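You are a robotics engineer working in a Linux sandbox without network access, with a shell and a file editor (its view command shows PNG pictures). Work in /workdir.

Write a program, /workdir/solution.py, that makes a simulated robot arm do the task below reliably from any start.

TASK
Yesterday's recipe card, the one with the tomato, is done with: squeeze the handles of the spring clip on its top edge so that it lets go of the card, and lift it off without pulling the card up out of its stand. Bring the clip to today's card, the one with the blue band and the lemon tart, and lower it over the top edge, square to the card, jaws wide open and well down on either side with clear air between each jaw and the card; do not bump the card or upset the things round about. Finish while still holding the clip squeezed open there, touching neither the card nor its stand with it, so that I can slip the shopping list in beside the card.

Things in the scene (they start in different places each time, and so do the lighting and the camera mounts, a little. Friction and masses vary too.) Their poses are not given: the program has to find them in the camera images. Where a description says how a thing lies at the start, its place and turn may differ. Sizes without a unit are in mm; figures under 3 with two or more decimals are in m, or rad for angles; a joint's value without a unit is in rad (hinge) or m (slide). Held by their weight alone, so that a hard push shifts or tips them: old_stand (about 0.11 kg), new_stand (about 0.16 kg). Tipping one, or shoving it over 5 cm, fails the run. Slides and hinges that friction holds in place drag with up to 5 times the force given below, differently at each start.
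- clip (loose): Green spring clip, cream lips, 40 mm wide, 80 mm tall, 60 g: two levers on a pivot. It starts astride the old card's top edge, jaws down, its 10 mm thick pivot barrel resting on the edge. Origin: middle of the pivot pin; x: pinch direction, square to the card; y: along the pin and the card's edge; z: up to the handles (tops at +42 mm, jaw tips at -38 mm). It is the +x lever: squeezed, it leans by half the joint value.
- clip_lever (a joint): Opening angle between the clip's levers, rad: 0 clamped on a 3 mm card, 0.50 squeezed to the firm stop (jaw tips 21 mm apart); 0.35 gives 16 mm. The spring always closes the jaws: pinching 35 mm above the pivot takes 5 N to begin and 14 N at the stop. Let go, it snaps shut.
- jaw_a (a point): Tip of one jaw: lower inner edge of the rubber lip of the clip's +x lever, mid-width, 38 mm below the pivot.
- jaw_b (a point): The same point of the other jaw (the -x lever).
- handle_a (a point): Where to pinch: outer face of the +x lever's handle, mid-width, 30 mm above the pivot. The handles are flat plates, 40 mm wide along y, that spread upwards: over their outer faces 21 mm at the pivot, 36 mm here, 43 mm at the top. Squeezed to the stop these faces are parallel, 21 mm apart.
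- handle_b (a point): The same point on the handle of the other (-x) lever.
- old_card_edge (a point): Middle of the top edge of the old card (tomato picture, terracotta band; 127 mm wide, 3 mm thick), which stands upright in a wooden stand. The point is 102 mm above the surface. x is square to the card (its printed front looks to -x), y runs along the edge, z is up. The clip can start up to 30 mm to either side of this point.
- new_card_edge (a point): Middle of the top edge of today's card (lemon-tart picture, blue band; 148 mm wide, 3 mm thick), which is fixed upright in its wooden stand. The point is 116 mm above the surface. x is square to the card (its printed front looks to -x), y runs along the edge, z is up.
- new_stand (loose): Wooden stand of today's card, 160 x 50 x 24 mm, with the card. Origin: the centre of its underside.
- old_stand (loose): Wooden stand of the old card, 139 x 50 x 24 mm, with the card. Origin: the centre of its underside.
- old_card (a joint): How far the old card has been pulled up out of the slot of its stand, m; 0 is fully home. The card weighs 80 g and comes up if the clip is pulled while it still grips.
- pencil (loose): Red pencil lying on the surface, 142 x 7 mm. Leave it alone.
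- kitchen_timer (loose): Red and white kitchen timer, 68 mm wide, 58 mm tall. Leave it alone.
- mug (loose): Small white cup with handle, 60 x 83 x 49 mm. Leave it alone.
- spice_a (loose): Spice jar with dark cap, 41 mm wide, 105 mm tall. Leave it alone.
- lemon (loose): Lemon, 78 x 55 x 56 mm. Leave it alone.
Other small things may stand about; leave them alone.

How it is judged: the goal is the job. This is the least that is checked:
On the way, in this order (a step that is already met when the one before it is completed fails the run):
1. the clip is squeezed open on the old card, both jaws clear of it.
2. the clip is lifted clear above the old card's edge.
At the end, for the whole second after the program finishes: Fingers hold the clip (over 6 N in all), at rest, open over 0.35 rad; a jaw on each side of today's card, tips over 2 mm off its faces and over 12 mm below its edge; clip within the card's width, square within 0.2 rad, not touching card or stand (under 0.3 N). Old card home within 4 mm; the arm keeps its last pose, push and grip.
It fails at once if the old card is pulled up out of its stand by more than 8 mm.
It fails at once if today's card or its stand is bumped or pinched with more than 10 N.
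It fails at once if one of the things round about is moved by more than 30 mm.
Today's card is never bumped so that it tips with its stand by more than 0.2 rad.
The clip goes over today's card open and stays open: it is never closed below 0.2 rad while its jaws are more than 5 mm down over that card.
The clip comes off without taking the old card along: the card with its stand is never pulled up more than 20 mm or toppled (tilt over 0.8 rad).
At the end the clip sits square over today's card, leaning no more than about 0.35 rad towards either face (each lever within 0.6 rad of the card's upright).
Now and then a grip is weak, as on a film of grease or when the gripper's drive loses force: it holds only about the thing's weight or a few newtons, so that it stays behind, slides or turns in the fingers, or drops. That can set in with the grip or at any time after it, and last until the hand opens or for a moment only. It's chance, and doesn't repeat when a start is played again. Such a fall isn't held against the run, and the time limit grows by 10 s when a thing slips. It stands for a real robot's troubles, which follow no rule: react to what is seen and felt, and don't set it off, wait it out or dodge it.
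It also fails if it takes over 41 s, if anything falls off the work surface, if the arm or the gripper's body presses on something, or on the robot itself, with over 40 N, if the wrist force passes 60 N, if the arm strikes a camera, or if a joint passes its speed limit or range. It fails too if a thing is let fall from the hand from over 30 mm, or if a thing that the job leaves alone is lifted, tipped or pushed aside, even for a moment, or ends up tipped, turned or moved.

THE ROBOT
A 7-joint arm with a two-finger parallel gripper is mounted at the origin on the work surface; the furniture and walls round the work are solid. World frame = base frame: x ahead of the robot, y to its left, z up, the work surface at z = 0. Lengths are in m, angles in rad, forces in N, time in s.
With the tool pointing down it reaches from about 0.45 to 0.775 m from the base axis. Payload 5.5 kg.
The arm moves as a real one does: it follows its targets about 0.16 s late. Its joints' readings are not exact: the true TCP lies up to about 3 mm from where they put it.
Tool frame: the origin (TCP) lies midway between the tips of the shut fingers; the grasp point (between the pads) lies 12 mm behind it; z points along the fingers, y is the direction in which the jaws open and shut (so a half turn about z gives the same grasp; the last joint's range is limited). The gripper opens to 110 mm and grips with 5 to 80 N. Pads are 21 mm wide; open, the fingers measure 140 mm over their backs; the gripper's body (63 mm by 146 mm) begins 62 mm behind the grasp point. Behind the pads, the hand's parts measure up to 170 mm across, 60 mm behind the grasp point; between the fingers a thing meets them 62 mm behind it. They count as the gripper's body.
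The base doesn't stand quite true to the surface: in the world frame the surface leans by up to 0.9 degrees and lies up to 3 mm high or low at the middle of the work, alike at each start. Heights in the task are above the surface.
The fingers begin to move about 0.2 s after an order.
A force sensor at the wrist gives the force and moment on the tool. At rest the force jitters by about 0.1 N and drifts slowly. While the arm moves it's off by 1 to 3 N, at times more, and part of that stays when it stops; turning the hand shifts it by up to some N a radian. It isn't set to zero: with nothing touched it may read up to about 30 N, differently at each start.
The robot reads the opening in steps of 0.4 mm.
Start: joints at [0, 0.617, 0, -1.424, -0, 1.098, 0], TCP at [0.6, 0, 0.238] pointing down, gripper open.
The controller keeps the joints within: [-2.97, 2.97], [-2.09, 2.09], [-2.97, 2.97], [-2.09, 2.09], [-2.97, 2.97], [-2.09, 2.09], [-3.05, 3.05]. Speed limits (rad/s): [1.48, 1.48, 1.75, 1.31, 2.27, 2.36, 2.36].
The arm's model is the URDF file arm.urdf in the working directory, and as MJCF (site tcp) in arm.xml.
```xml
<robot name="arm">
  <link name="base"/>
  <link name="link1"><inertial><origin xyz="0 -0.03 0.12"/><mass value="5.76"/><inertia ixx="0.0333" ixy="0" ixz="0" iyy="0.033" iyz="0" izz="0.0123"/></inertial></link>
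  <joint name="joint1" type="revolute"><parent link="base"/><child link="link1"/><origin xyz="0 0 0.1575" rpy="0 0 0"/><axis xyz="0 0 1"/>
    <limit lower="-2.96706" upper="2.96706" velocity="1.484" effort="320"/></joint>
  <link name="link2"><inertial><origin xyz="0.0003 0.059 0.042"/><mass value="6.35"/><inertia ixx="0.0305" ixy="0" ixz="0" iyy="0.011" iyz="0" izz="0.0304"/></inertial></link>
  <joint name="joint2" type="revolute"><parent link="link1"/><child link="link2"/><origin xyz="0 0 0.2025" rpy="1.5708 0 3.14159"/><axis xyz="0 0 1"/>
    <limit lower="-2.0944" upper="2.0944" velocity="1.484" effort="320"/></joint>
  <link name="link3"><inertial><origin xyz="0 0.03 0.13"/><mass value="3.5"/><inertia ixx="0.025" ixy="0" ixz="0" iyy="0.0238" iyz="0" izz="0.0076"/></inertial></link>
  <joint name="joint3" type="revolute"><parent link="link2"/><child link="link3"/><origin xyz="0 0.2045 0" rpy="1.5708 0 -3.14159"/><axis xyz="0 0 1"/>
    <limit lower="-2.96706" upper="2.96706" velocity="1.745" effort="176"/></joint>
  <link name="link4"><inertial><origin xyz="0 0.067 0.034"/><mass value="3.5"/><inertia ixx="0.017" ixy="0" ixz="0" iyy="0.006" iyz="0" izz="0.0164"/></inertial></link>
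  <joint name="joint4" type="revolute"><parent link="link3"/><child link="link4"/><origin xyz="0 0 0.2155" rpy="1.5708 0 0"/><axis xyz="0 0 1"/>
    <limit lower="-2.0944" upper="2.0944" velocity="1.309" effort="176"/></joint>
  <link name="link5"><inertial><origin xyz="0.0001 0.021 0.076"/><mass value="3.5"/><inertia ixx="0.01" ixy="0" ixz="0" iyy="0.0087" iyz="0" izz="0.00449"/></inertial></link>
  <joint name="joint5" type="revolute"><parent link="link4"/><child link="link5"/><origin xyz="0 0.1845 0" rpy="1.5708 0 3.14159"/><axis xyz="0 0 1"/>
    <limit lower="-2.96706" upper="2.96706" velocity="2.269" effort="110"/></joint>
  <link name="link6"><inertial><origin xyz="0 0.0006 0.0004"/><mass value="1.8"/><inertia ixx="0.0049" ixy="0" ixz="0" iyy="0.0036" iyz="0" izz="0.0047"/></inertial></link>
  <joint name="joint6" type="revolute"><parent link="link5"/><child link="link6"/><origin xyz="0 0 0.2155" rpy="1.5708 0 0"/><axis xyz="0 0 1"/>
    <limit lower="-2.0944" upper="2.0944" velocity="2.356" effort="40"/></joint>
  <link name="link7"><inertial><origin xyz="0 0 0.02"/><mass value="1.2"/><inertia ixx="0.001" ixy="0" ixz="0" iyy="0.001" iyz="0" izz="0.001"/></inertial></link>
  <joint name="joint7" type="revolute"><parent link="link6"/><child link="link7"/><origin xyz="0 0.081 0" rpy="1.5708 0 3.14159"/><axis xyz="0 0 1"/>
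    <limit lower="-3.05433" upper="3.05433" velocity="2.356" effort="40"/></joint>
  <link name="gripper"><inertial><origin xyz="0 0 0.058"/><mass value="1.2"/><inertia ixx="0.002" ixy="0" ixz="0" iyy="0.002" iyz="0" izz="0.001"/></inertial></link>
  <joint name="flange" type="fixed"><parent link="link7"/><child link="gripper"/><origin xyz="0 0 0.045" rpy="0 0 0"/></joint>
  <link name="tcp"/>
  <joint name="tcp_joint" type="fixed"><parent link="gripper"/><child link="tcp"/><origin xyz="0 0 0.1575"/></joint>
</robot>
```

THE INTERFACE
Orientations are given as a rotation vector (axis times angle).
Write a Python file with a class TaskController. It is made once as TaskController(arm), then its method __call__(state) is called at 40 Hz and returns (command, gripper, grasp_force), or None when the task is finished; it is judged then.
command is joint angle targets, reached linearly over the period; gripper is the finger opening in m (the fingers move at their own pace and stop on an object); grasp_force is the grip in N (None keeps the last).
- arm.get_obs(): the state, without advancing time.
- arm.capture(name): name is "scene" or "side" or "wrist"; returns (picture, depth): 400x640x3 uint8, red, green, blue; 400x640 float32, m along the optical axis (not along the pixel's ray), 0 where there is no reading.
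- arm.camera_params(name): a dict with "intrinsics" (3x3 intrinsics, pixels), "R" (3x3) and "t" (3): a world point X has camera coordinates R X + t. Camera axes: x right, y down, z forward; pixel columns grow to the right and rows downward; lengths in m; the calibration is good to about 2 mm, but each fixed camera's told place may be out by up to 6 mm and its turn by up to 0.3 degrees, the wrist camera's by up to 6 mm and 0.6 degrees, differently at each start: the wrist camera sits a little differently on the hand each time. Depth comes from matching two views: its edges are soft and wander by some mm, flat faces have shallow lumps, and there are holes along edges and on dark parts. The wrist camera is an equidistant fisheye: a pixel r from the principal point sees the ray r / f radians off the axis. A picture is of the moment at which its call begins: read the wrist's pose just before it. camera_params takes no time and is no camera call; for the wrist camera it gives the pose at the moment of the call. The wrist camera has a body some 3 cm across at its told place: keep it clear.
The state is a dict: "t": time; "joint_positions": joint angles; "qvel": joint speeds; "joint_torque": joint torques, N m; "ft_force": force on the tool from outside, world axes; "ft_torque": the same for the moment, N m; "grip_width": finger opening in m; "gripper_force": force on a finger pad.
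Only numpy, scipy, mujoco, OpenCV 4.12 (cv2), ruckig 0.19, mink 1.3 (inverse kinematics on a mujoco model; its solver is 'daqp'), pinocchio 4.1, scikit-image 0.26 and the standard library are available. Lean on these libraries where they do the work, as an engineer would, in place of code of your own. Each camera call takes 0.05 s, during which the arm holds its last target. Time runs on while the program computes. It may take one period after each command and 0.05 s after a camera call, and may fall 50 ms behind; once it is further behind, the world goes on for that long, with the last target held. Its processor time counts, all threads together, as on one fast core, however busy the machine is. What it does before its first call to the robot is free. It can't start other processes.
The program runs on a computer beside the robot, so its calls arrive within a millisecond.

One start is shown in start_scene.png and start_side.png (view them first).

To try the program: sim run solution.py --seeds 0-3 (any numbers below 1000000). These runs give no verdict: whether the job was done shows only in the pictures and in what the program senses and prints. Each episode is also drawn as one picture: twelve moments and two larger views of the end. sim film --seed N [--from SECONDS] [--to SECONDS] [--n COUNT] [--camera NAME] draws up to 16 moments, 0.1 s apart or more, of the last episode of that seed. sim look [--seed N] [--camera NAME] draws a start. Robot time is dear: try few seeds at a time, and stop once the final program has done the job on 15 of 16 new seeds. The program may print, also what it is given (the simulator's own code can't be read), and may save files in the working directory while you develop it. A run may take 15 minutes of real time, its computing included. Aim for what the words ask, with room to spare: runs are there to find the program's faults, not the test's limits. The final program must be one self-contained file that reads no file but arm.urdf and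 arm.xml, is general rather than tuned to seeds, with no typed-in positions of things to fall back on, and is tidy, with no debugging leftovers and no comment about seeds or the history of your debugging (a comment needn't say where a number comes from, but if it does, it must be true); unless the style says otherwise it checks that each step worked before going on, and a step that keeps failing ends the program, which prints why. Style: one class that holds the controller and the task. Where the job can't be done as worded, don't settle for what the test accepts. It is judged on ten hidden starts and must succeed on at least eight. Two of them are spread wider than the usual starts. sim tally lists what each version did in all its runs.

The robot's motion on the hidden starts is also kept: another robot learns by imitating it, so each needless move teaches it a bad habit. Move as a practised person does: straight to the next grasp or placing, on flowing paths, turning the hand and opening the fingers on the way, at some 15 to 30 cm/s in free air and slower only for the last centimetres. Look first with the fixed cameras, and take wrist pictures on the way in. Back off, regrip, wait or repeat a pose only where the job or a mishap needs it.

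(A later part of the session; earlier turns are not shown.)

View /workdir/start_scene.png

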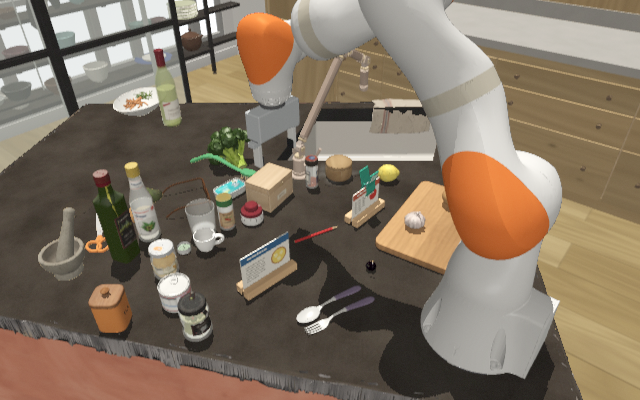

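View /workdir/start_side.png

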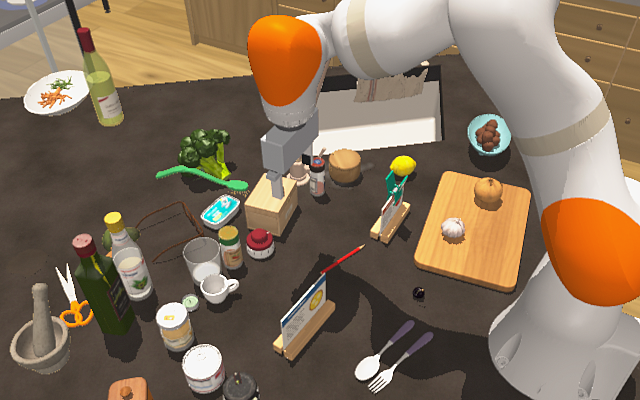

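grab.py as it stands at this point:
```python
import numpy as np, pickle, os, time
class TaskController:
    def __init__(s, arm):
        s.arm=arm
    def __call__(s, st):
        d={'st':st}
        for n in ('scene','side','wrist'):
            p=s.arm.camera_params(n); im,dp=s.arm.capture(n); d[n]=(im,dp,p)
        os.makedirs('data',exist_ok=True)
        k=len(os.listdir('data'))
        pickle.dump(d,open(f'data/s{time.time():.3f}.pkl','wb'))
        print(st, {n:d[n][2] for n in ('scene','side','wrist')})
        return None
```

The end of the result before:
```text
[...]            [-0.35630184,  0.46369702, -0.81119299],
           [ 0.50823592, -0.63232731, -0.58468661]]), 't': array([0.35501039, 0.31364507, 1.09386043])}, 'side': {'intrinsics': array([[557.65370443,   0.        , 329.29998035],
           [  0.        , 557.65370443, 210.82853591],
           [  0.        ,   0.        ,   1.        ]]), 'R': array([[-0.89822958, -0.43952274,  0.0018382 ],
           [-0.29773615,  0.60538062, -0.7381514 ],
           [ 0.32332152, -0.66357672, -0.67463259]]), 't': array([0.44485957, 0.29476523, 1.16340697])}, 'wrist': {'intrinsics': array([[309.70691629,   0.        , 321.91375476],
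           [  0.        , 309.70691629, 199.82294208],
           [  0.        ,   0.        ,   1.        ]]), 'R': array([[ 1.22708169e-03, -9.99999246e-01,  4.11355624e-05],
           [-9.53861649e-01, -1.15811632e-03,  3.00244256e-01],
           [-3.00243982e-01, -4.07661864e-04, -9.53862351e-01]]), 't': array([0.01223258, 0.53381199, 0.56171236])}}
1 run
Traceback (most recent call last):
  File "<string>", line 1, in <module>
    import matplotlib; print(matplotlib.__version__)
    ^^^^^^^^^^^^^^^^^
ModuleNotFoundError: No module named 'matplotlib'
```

```bash
cd /workdir; sim run grab.py --seeds 1-11 | grep -E "^seed"; ls data pics
cat > mont.py <<'E'
import pickle,glob,cv2,numpy as np
fs=sorted(glob.glob('data/s*.pkl'))
for n in ('scene','side','wrist'):
    ims=[pickle.load(open(f,'rb'))[n][0][...,::-1] for f in fs[:12]]
    cv2.imwrite(f'm_{n}.png',np.vstack([np.hstack(ims[i:i+3]) for i in range(0,12,3)]))
for f in fs:
    d=pickle.load(open(f,'rb'))
    print([np.round(-d[n][2]['R'].T@d[n][2]['t'],3) for n in ('scene','side','wrist')])
E
python mont.py
```

```text
seed 1: ran (1.45 s)
seed 2: ran (1.45 s)
seed 3: ran (1.45 s)
seed 4: ran (1.45 s)
seed 5: ran (1.45 s)
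seed 6: ran (1.45 s)
seed 7: ran (1.45 s)
seed 8: ran (1.45 s)
seed 9: ran (1.45 s)
seed 10: ran (1.45 s)
seed 11: ran (1.45 s)
data:
s1799223737.487.pkl
s1799223752.503.pkl
s1799223752.504.pkl
s1799223752.970.pkl
s1799223753.733.pkl
s1799223759.444.pkl
s1799223759.647.pkl
s1799223760.633.pkl
s1799223760.992.pkl
s1799223765.290.pkl
s1799223765.455.pkl
s1799223766.140.pkl

pics:
[array([-0.166,  0.767,  0.898]), array([0.111, 0.789, 1.002]), array([0.678, 0.013, 0.376])]
[array([-0.15 ,  0.785,  0.9  ]), array([0.129, 0.794, 1.025]), array([0.678, 0.013, 0.376])]
[array([-0.161,  0.778,  0.91 ]), array([0.111, 0.787, 1.017]), array([0.678, 0.013, 0.376])]
[array([-0.17 ,  0.766,  0.906]), array([0.134, 0.789, 1.02 ]), array([0.678, 0.013, 0.376])]
[array([-0.154,  0.789,  0.922]), array([0.118, 0.795, 1.025]), array([0.678, 0.013, 0.376])]
[array([-0.159,  0.794,  0.899]), array([0.14 , 0.784, 1.01 ]), array([0.678, 0.013, 0.376])]
[array([-0.148,  0.794,  0.923]), array([0.114, 0.784, 1.026]), array([0.678, 0.013, 0.376])]
[array([-0.18 ,  0.786,  0.918]), array([0.14 , 0.797, 1.018]), array([0.678, 0.013, 0.376])]
[array([-0.18 ,  0.773,  0.895]), array([0.113, 0.77 , 0.996]), array([0.678, 0.013, 0.376])]
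[array([-0.169,  0.799,  0.898]), array([0.13 , 0.769, 1.008]), array([0.678, 0.013, 0.376])]
[array([-0.179,  0.788,  0.897]), array([0.126, 0.809, 1.001]), array([0.678, 0.013, 0.376])]
[array([-0.178,  0.79 ,  0.919]), array([0.117, 0.786, 1.007]), array([0.678, 0.013, 0.376])]
```

View /workdir/m_scene.png

View /workdir/m_side.png

View /workdir/m_wrist.png

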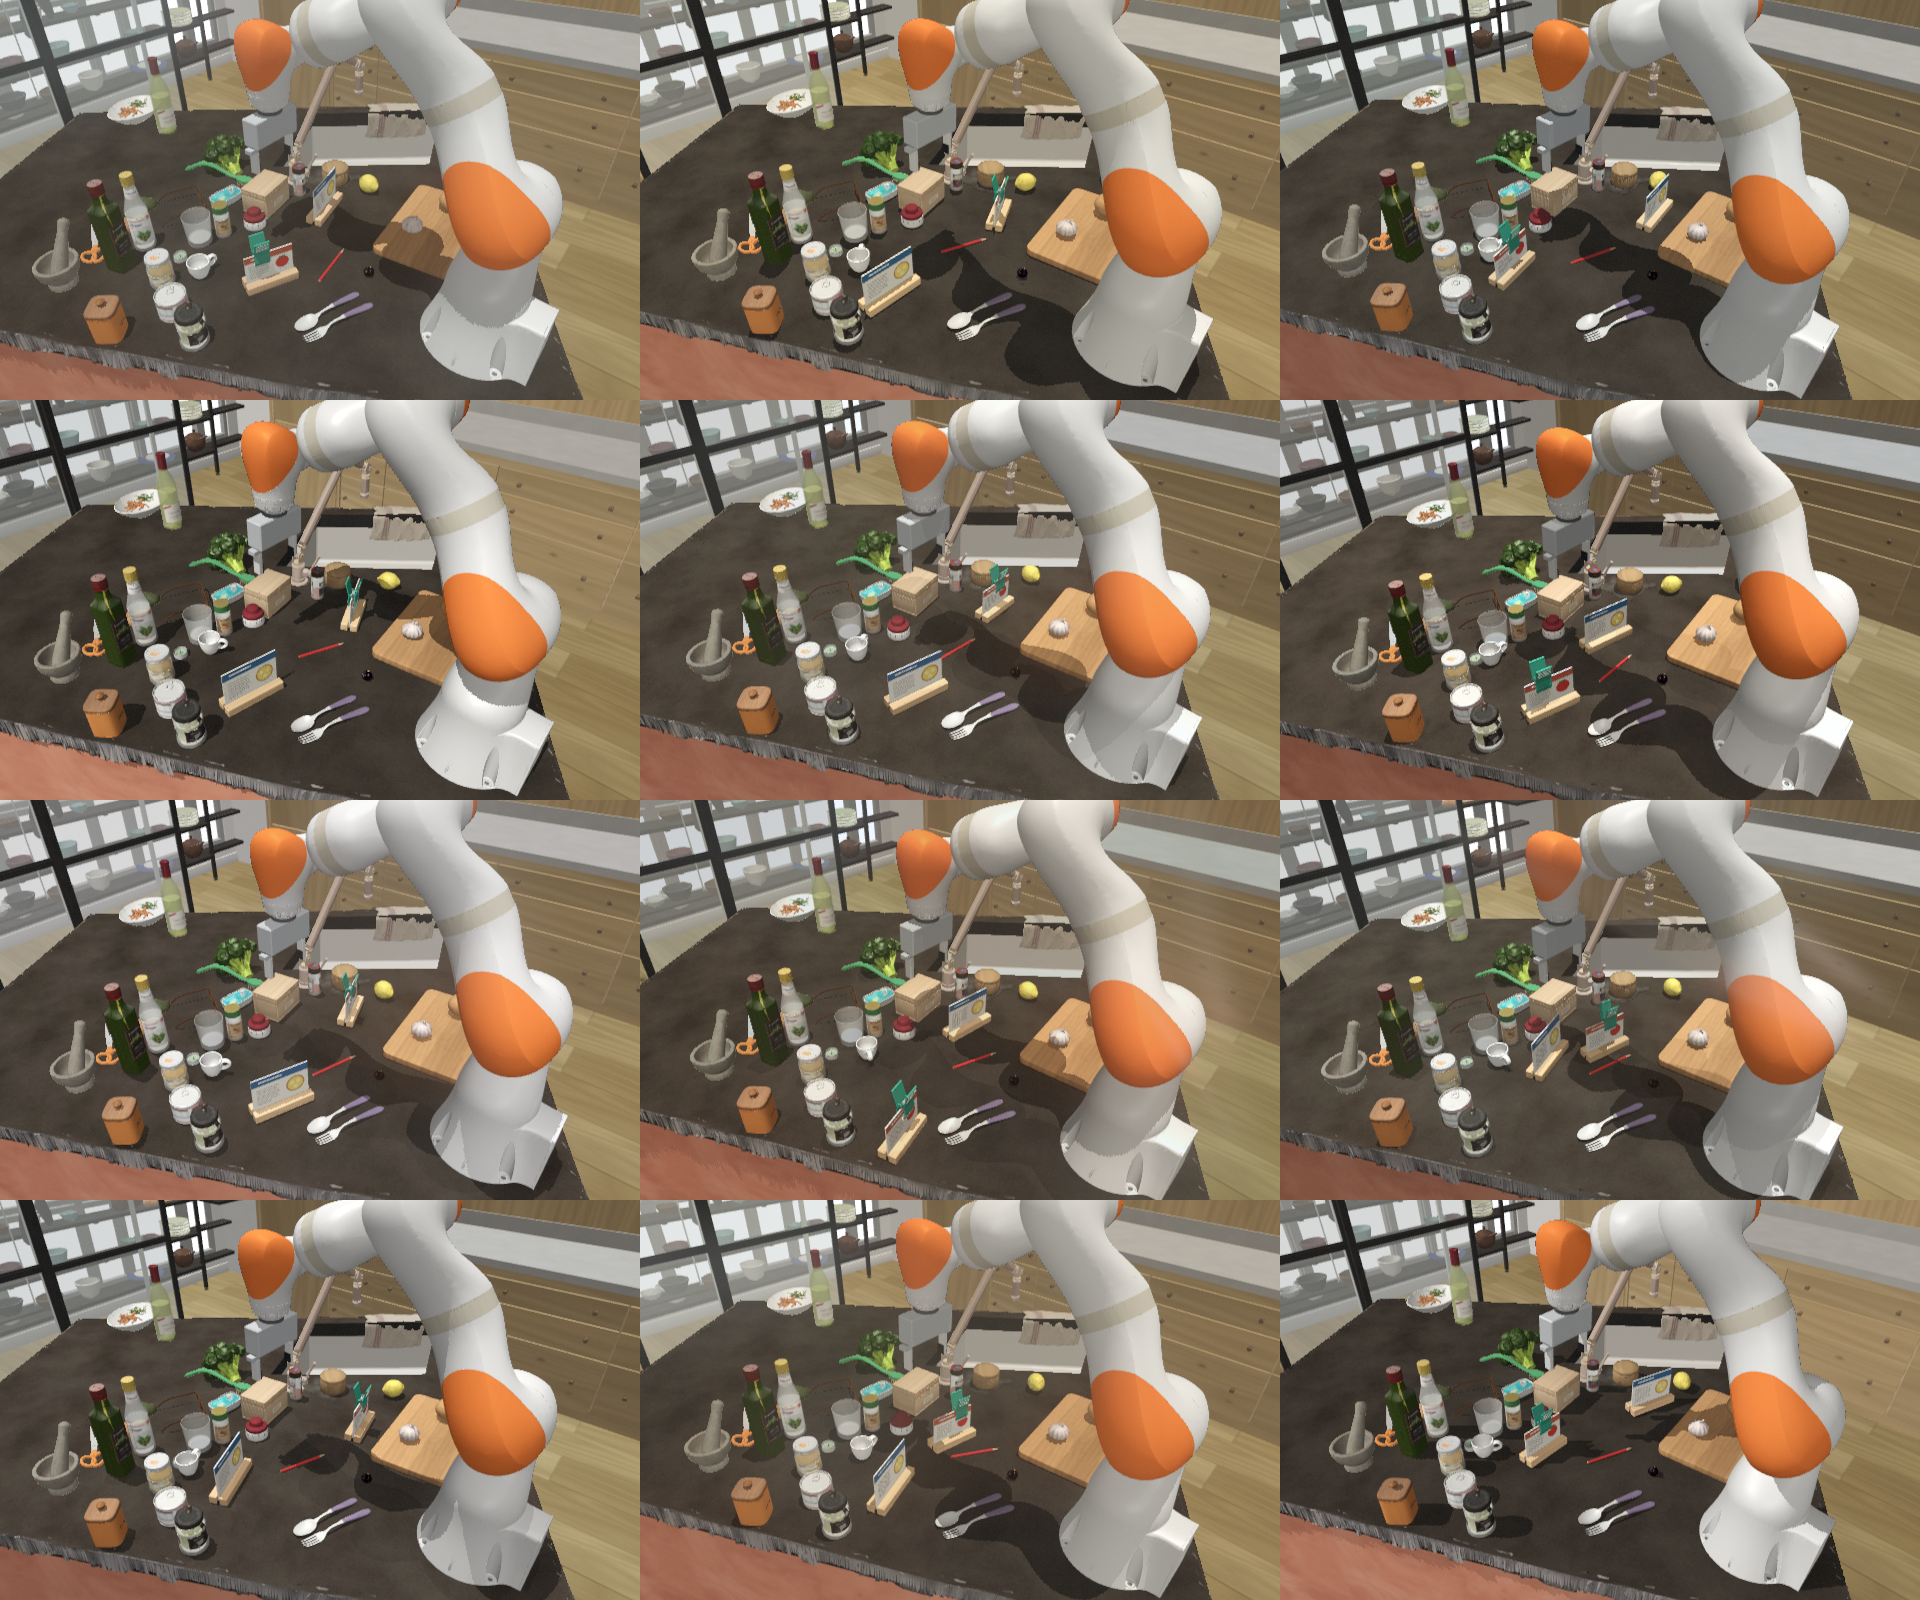

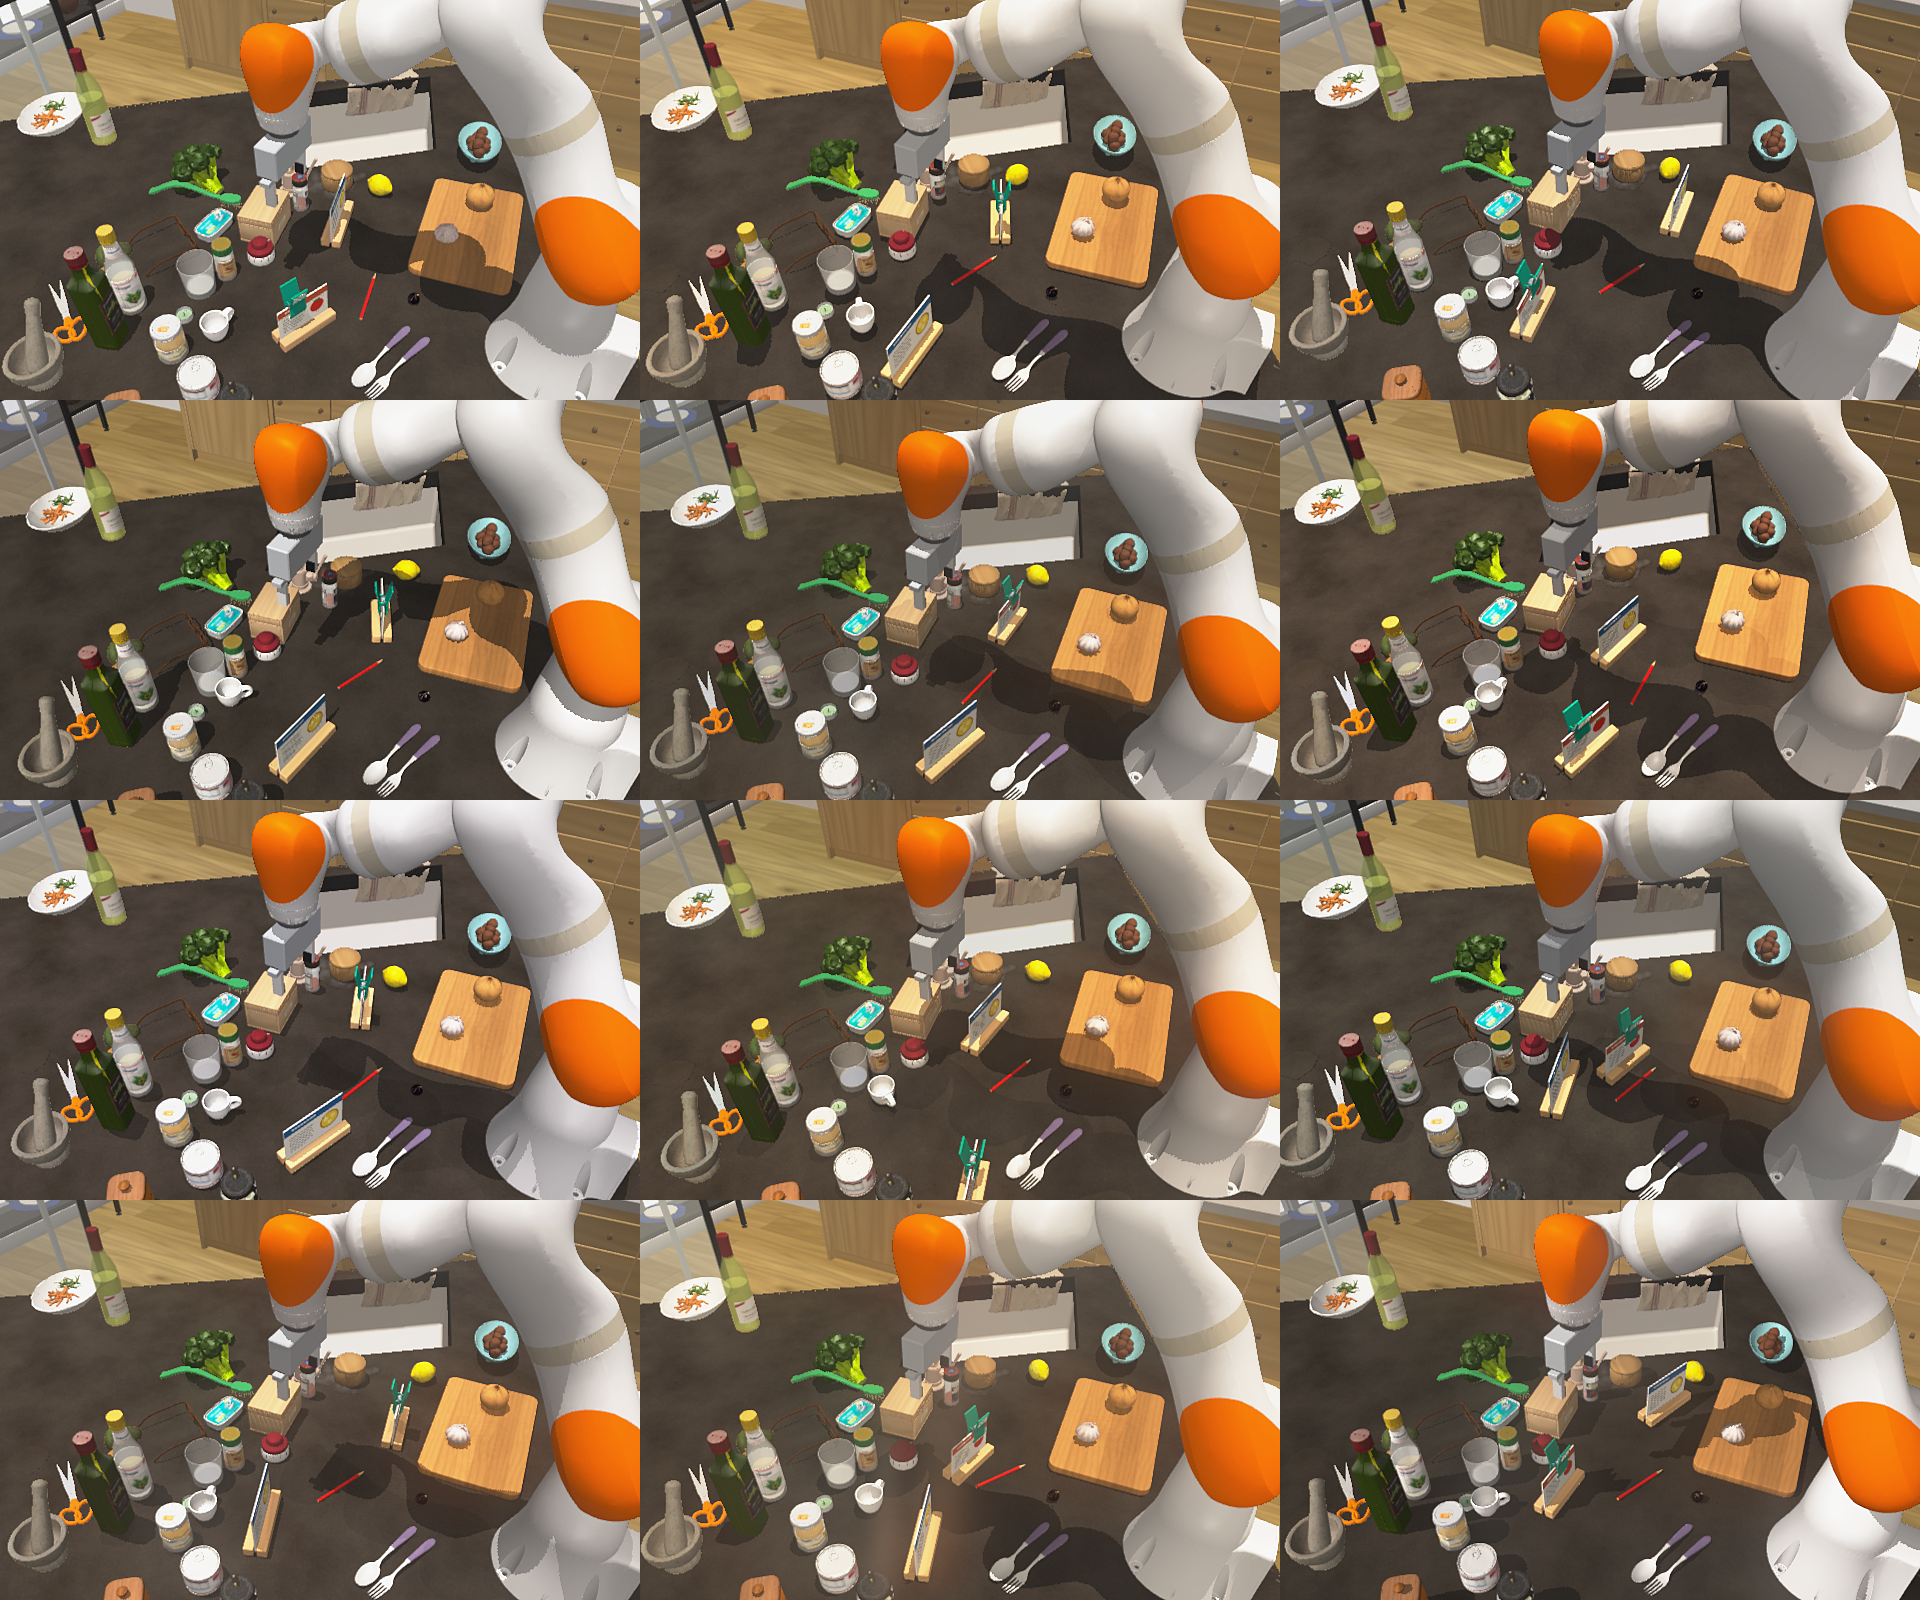

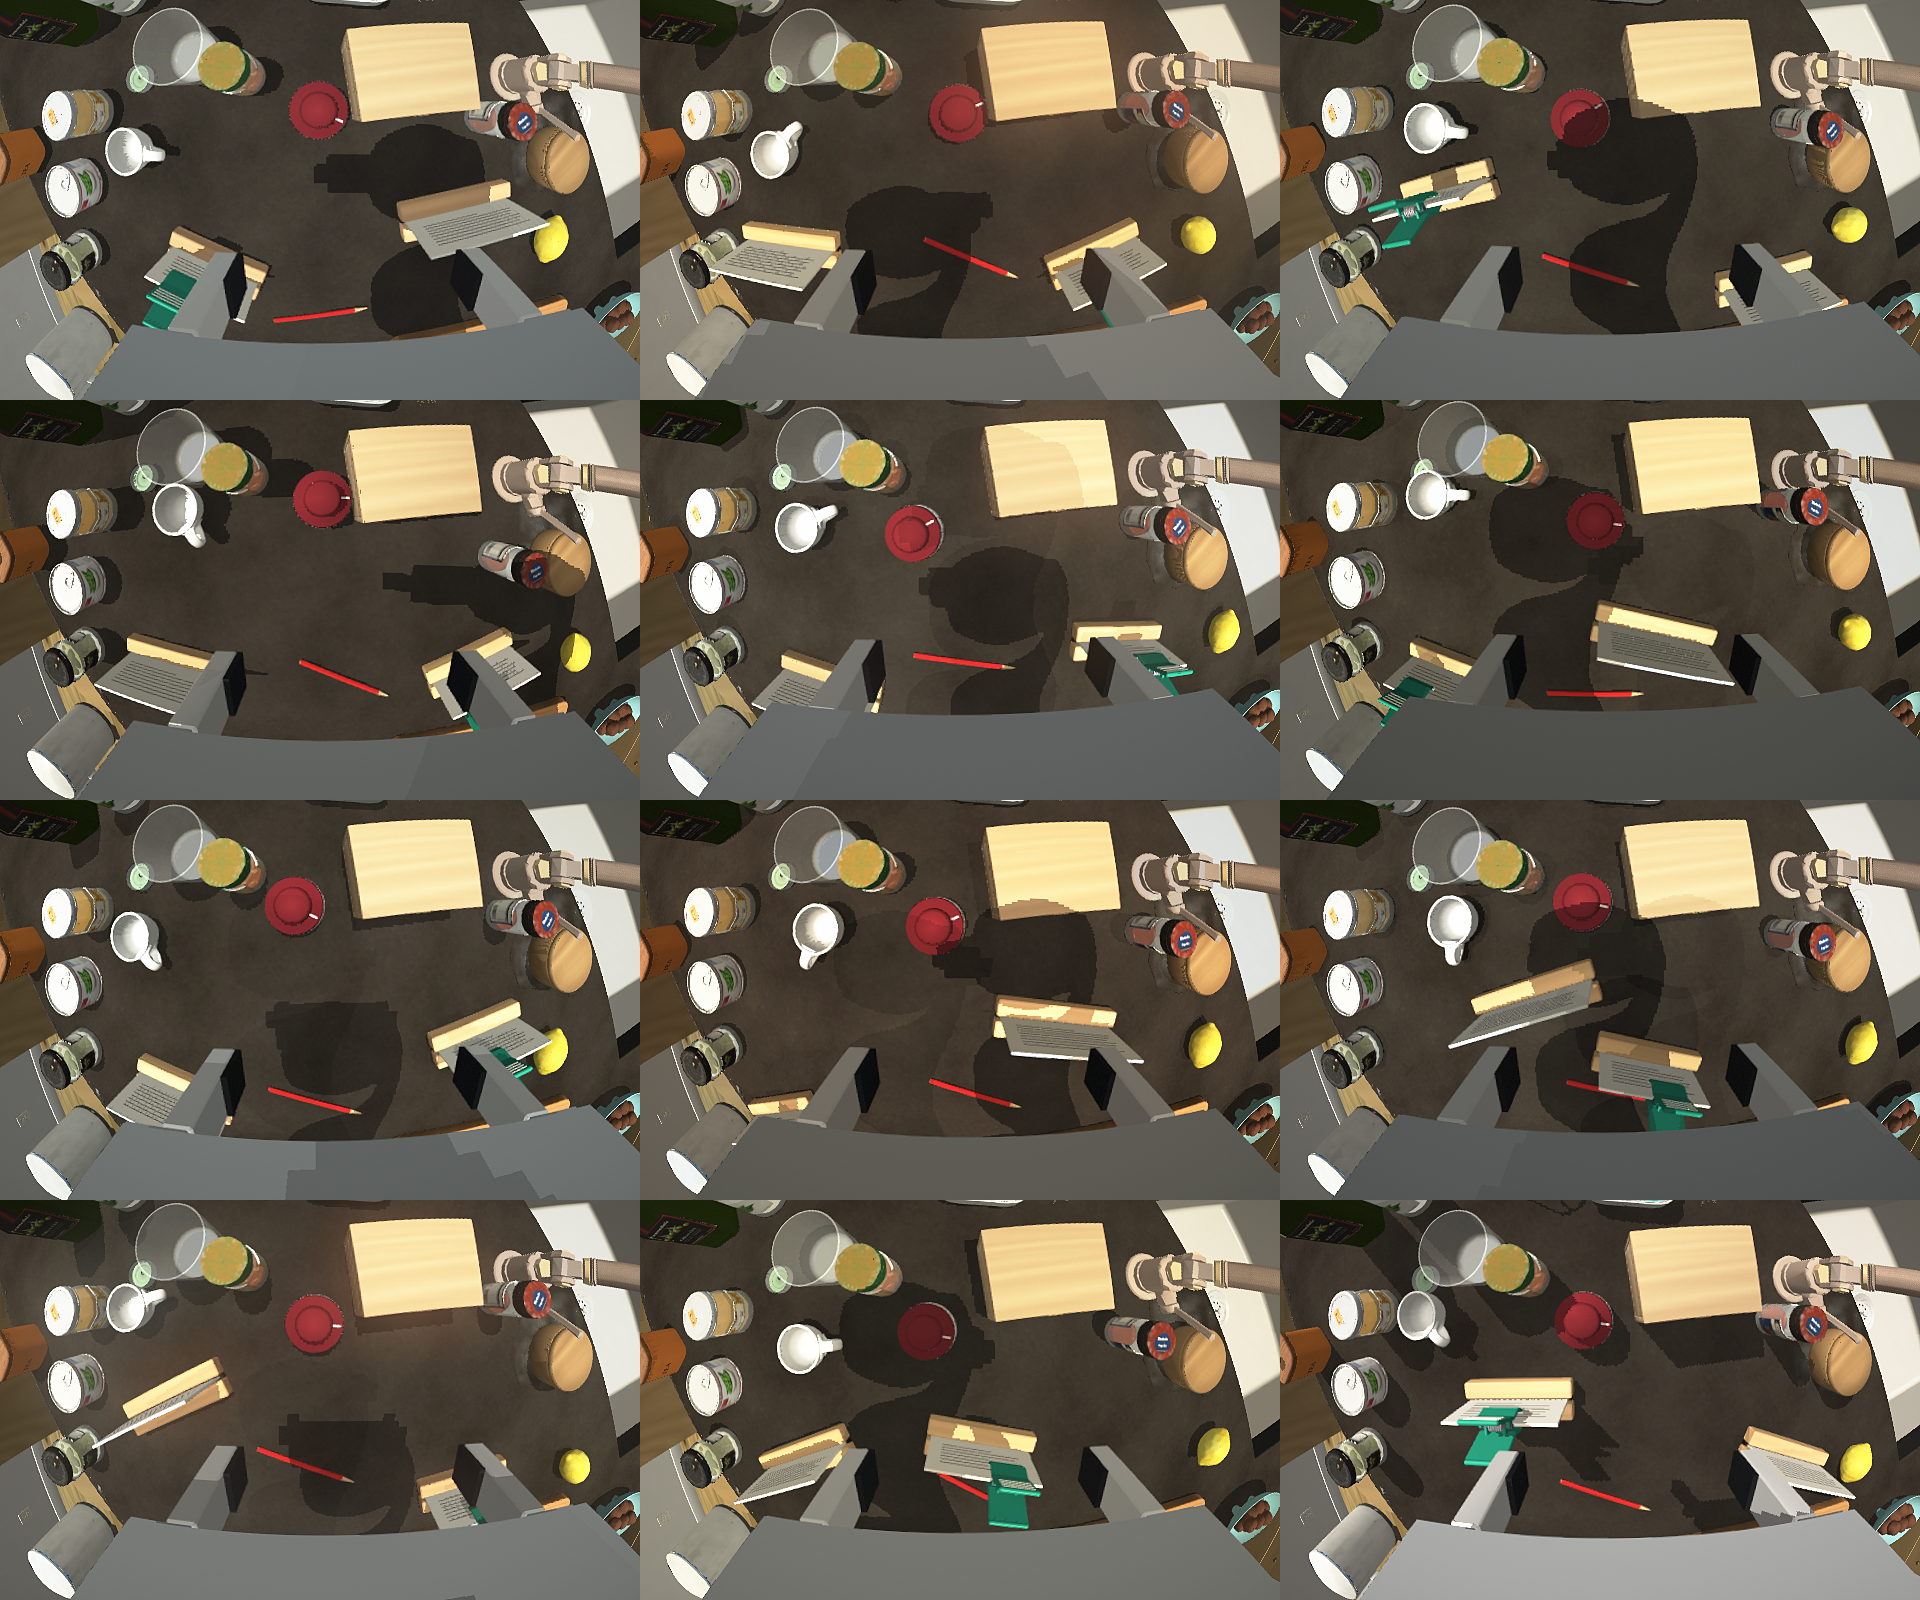

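```bash
cd /workdir; cat > util.py <<'E'
import pickle,glob,cv2,numpy as np
def rays(p,fish):
    K=p['intrinsics']; v,u=np.mgrid[:400,:640]
    x=(u-K[0,2])/K[0,0]; y=(v-K[1,2])/K[1,1]
    if fish:
        r=np.hypot(x,y)+1e-9; s=np.tan(np.minimum(r,1.5))/r; x=x*s;y=y*s
    return np.dstack([x,y,np.ones_like(x)])
def cloud(v,fish):
    im,d,p=v
    return (rays(p,fish)*d[...,None]-p['t'])@p['R']
fs=sorted(glob.glob('data/s*.pkl'))
E
cat > v.py <<'E'
from util import *
rows=[]
for k in (1,7,8):
    d=pickle.load(open(fs[k],'rb')); row=[]
    for n in ('scene','side'):
        P=cloud(d[n],n=='wrist'); 
        h=cv2.applyColorMap(np.clip((P[...,2]+.01)/.2*255,0,255).astype('u1'),cv2.COLORMAP_TURBO); h[d[n][1]==0]=0
        row.append(cv2.resize(h[130:400,150:450],None,fx=2,fy=2,interpolation=0))
    top=np.zeros((540,800,3),'u1')
    for n in ('scene','side'):
        P=cloud(d[n],0); m=(d[n][1]>0)&(P[...,2]>.05)&(P[...,2]<.2)
        Q=P[m]; c=d[n][0][m][:,::-1]
        r=((.8-Q[:,0])*1000).astype(int); cc=((.4-Q[:,1])*1000).astype(int); ok=(r>=0)&(r<540)&(cc>=0)&(cc<800)
        top[r[ok],cc[ok]]=c[ok]
    rows.append(np.hstack(row+[top]))
cv2.imwrite('v.png',np.vstack(rows))
E
python v.py
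```

View /workdir/v.png

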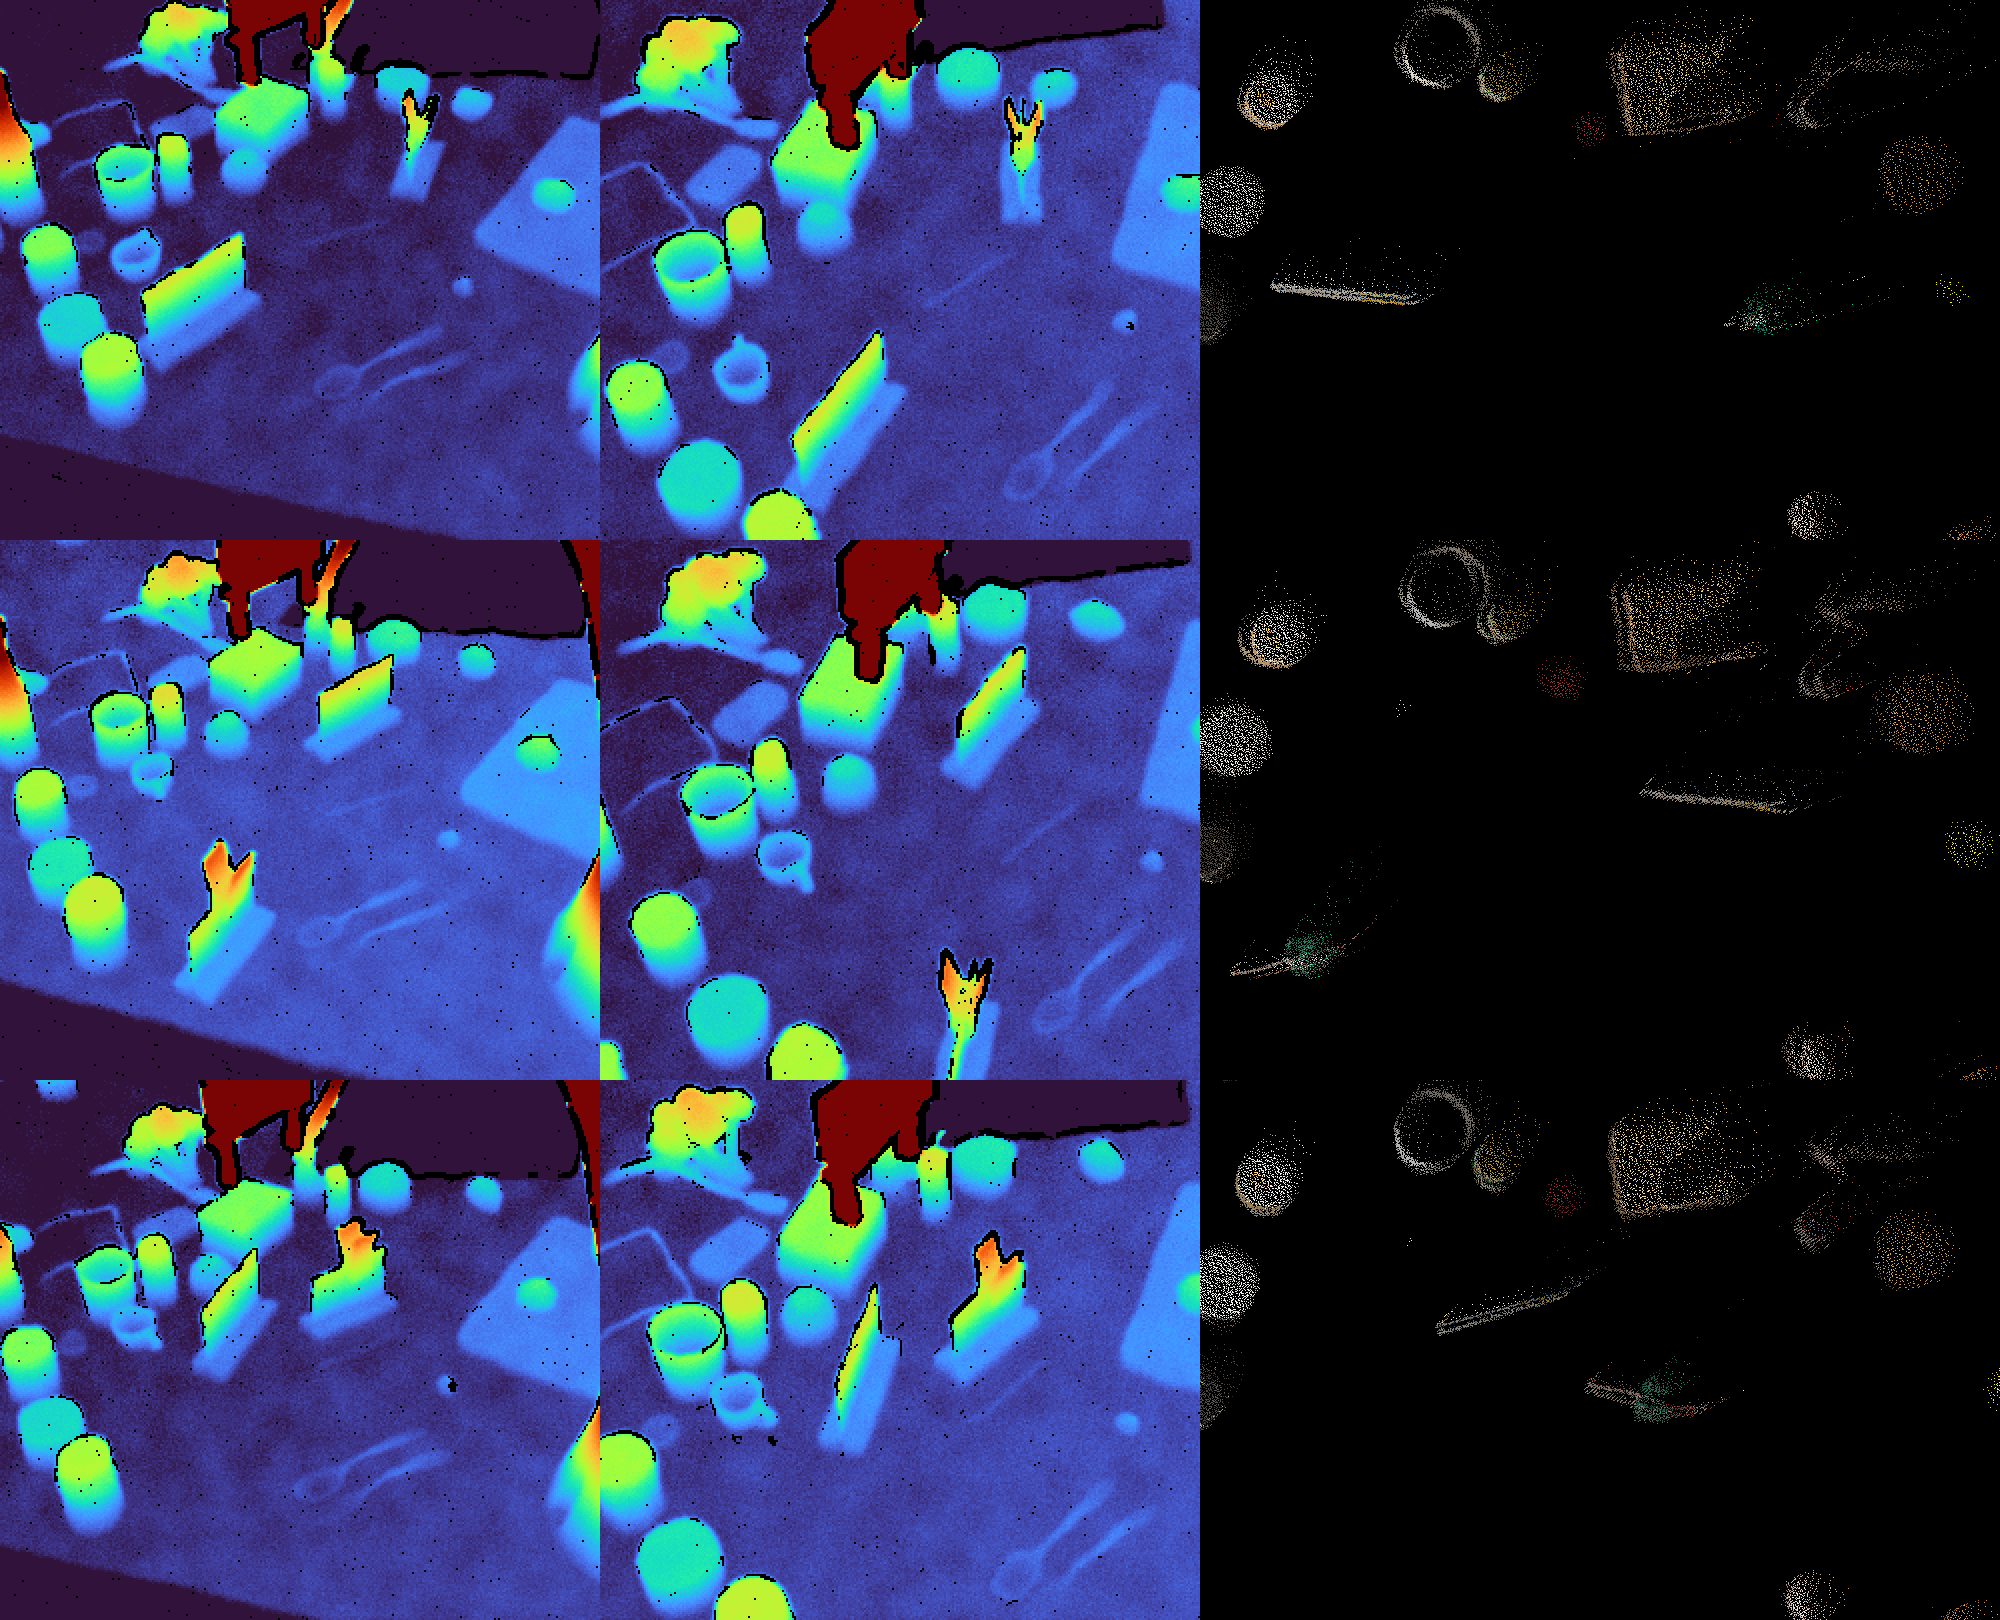

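```bash
cd /workdir; cat > c.py <<'E'
from util import *
import time
from scipy.optimize import least_squares
rows=[]
for k in range(12):
    d=pickle.load(open(fs[k],'rb'))
    out=[]
    for n in ('scene','side','wrist'):
        P=cloud(d[n],n=='wrist'); hsv=cv2.cvtColor(d[n][0],cv2.COLOR_RGB2HSV)
        m=(d[n][1]>0)&(P[...,0]>.3)&(P[...,0]<.75)&(abs(P[...,1])<.4)&(abs(P[...,2])<.02)
        Q=P[m][::7]; A=np.c_[Q[:,0]-.55,Q[:,1],np.ones(len(Q))]; w=np.ones(len(Q),bool)
        for t in (.01,.005,.003,.003):
            c=np.linalg.lstsq(A[w],Q[w,2],rcond=None)[0]; w=abs(A@c-Q[:,2])<t
        out.append(np.round(c*1000,1))
        if n=='scene':
            g=(hsv[...,0]>70)&(hsv[...,0]<95)&(hsv[...,1]>90)&(P[...,2]>.09)&(P[...,2]<.17)&(P[...,0]>.3)&(P[...,0]<.7)
            s=(g.sum(),np.percentile(hsv[g],[5,50,95],axis=0).T.tolist(),np.median(P[g],0).round(3))
    print(k,out,s)
d=pickle.load(open(fs[0],'rb'))
top=np.zeros((700,900,3),'u1')
for n in ('scene','side','wrist'):
    P=cloud(d[n],n=='wrist'); m=(d[n][1]>0)&(P[...,2]>.03)&(P[...,2]<.6)
    Q=P[m];Q=Q[np.argsort(Q[:,2])]; c=cv2.applyColorMap(np.clip(Q[:,2]/.5*255,0,255).astype('u1')[:,None],cv2.COLORMAP_TURBO)[:,0]
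    r=((1.1-Q[:,0])*700).astype(int); cc=((.6-Q[:,1])*700).astype(int); ok=(r>=0)&(r<700)&(cc>=0)&(cc<900)
    top[r[ok],cc[ok]]=c[ok]
for x in np.arange(.2,1.1,.1): cv2.line(top,(0,int((1.1-x)*700)),(900,int((1.1-x)*700)),(60,60,60)); cv2.putText(top,f'{x:.1f}',(0,int((1.1-x)*700)),0,.4,(255,255,255))
for y in np.arange(-.6,.6,.1): cv2.line(top,(int((.6-y)*700),0),(int((.6-y)*700),700),(60,60,60)); cv2.putText(top,f'{y:.1f}',(int((.6-y)*700),690),0,.4,(255,255,255))
im,dp,p=d['wrist']
h=cv2.applyColorMap(np.clip(dp/.45*255,0,255).astype('u1'),cv2.COLORMAP_TURBO); h[dp==0]=0
cv2.imwrite('v.png',np.hstack([top,np.vstack([h,np.zeros((300,640,3),'u1')])]))
E
python c.py
```

View /workdir/v.png

```text
0 [array([-13. ,   4.8,  -1.3]), array([-16.1,   1.7,  -7.8]), array([-17.1,   7.7,   4. ])] (np.int64(337), [[79.0, 80.0, 81.0], [109.0, 127.0, 135.0], [102.0, 127.0, 158.0]], array([0.479, 0.176, 0.122]))
1 [array([-8.6,  4. , -5.5]), array([-11.2,  -3. ,  -0. ]), array([-17.7,   1.8,   4.5])] (np.int64(86), [[79.25, 80.0, 81.0], [122.25, 155.0, 161.0], [104.0, 120.0, 147.0]], array([ 0.497, -0.155,  0.108]))
2 [array([-8.6, -3.6,  0.6]), array([-10.9,  -6. ,   4.4]), array([-17.7,   4. ,   4.1])] (np.int64(311), [[80.0, 82.0, 83.0], [115.5, 156.0, 162.0], [89.0, 123.0, 159.0]], array([0.594, 0.214, 0.121]))
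3 [array([-13.1,   3.8,  -7. ]), array([-7.8,  2.8, -2.3]), array([-14.8,  -5.5,   2.1])] (np.int64(76), [[81.0, 82.0, 83.0], [116.0, 158.5, 167.25], [81.0, 92.5, 167.5]], array([ 0.469, -0.163,  0.103]))
4 [array([-17.2,  -0.1,   1.1]), array([-16.6,   1.9,  -7.3]), array([-18.1,   1.5,  -2.1])] (np.int64(173), [[76.0, 79.0, 80.0], [97.0, 124.0, 130.0], [92.6, 128.0, 135.20000000000002]], array([ 0.51 , -0.212,  0.118]))
5 [array([-14.7,  -2.6,   2.3]), array([-13. ,   1.5,   1.4]), array([-14.7,  -1.6,  -1.7])] (np.int64(368), [[80.0, 81.0, 82.0], [132.35, 159.0, 167.0], [79.0, 116.0, 192.5999999999999]], array([0.46 , 0.257, 0.123]))
6 [array([-9. , -0.6,  6.5]), array([-8.4, -1.2,  4.3]), array([-18.3,   2.7,   7.3])] (np.int64(115), [[77.0, 79.0, 81.0], [97.0, 113.0, 126.3], [100.0, 115.0, 168.3]], array([ 0.525, -0.17 ,  0.121]))
7 [array([-7.7, -1.7,  5.8]), array([-14.8,  -3.3,  -0.3]), array([-16.9,  -6. ,   4.5])] (np.int64(368), [[77.0, 79.0, 80.0], [112.35, 139.0, 145.0], [85.0, 120.0, 174.0]], array([0.393, 0.298, 0.124]))
8 [array([-14.7,   0.4,  -3.3]), array([-14.3,  -1. ,   2.8]), array([-20.9,  -2.5,   4. ])] (np.int64(257), [[77.0, 79.0, 81.0], [109.0, 122.0, 136.0], [86.0, 92.0, 135.59999999999997]], array([ 0.475, -0.052,  0.12 ]))
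9 [array([-11.2,   3. ,  -1.4]), array([-15.1,   3.3,  -8.4]), array([-8.7, -2.5,  3.7])] (np.int64(112), [[81.0, 82.0, 83.0], [123.65, 160.0, 165.45], [89.55, 104.0, 155.89999999999975]], array([ 0.44 , -0.186,  0.114]))
10 [array([-11.9,   1.9,   0.3]), array([-11.8,   1.3,   0.5]), array([-15. ,   4.4,  -0.5])] (np.int64(237), [[76.0, 78.0, 79.0], [100.0, 114.0, 122.0], [108.0, 127.0, 144.39999999999998]], array([ 0.503, -0.034,  0.121]))
11 [array([-16. ,  -1.9,  -2.7]), array([-12.2,  -0.1,   3.4]), array([-16.7,  -9.4,   0. ])] (np.int64(244), [[80.15, 82.0, 82.0], [120.3, 159.0, 166.0], [89.0, 105.0, 134.85]], array([0.577, 0.12 , 0.12 ]))
```

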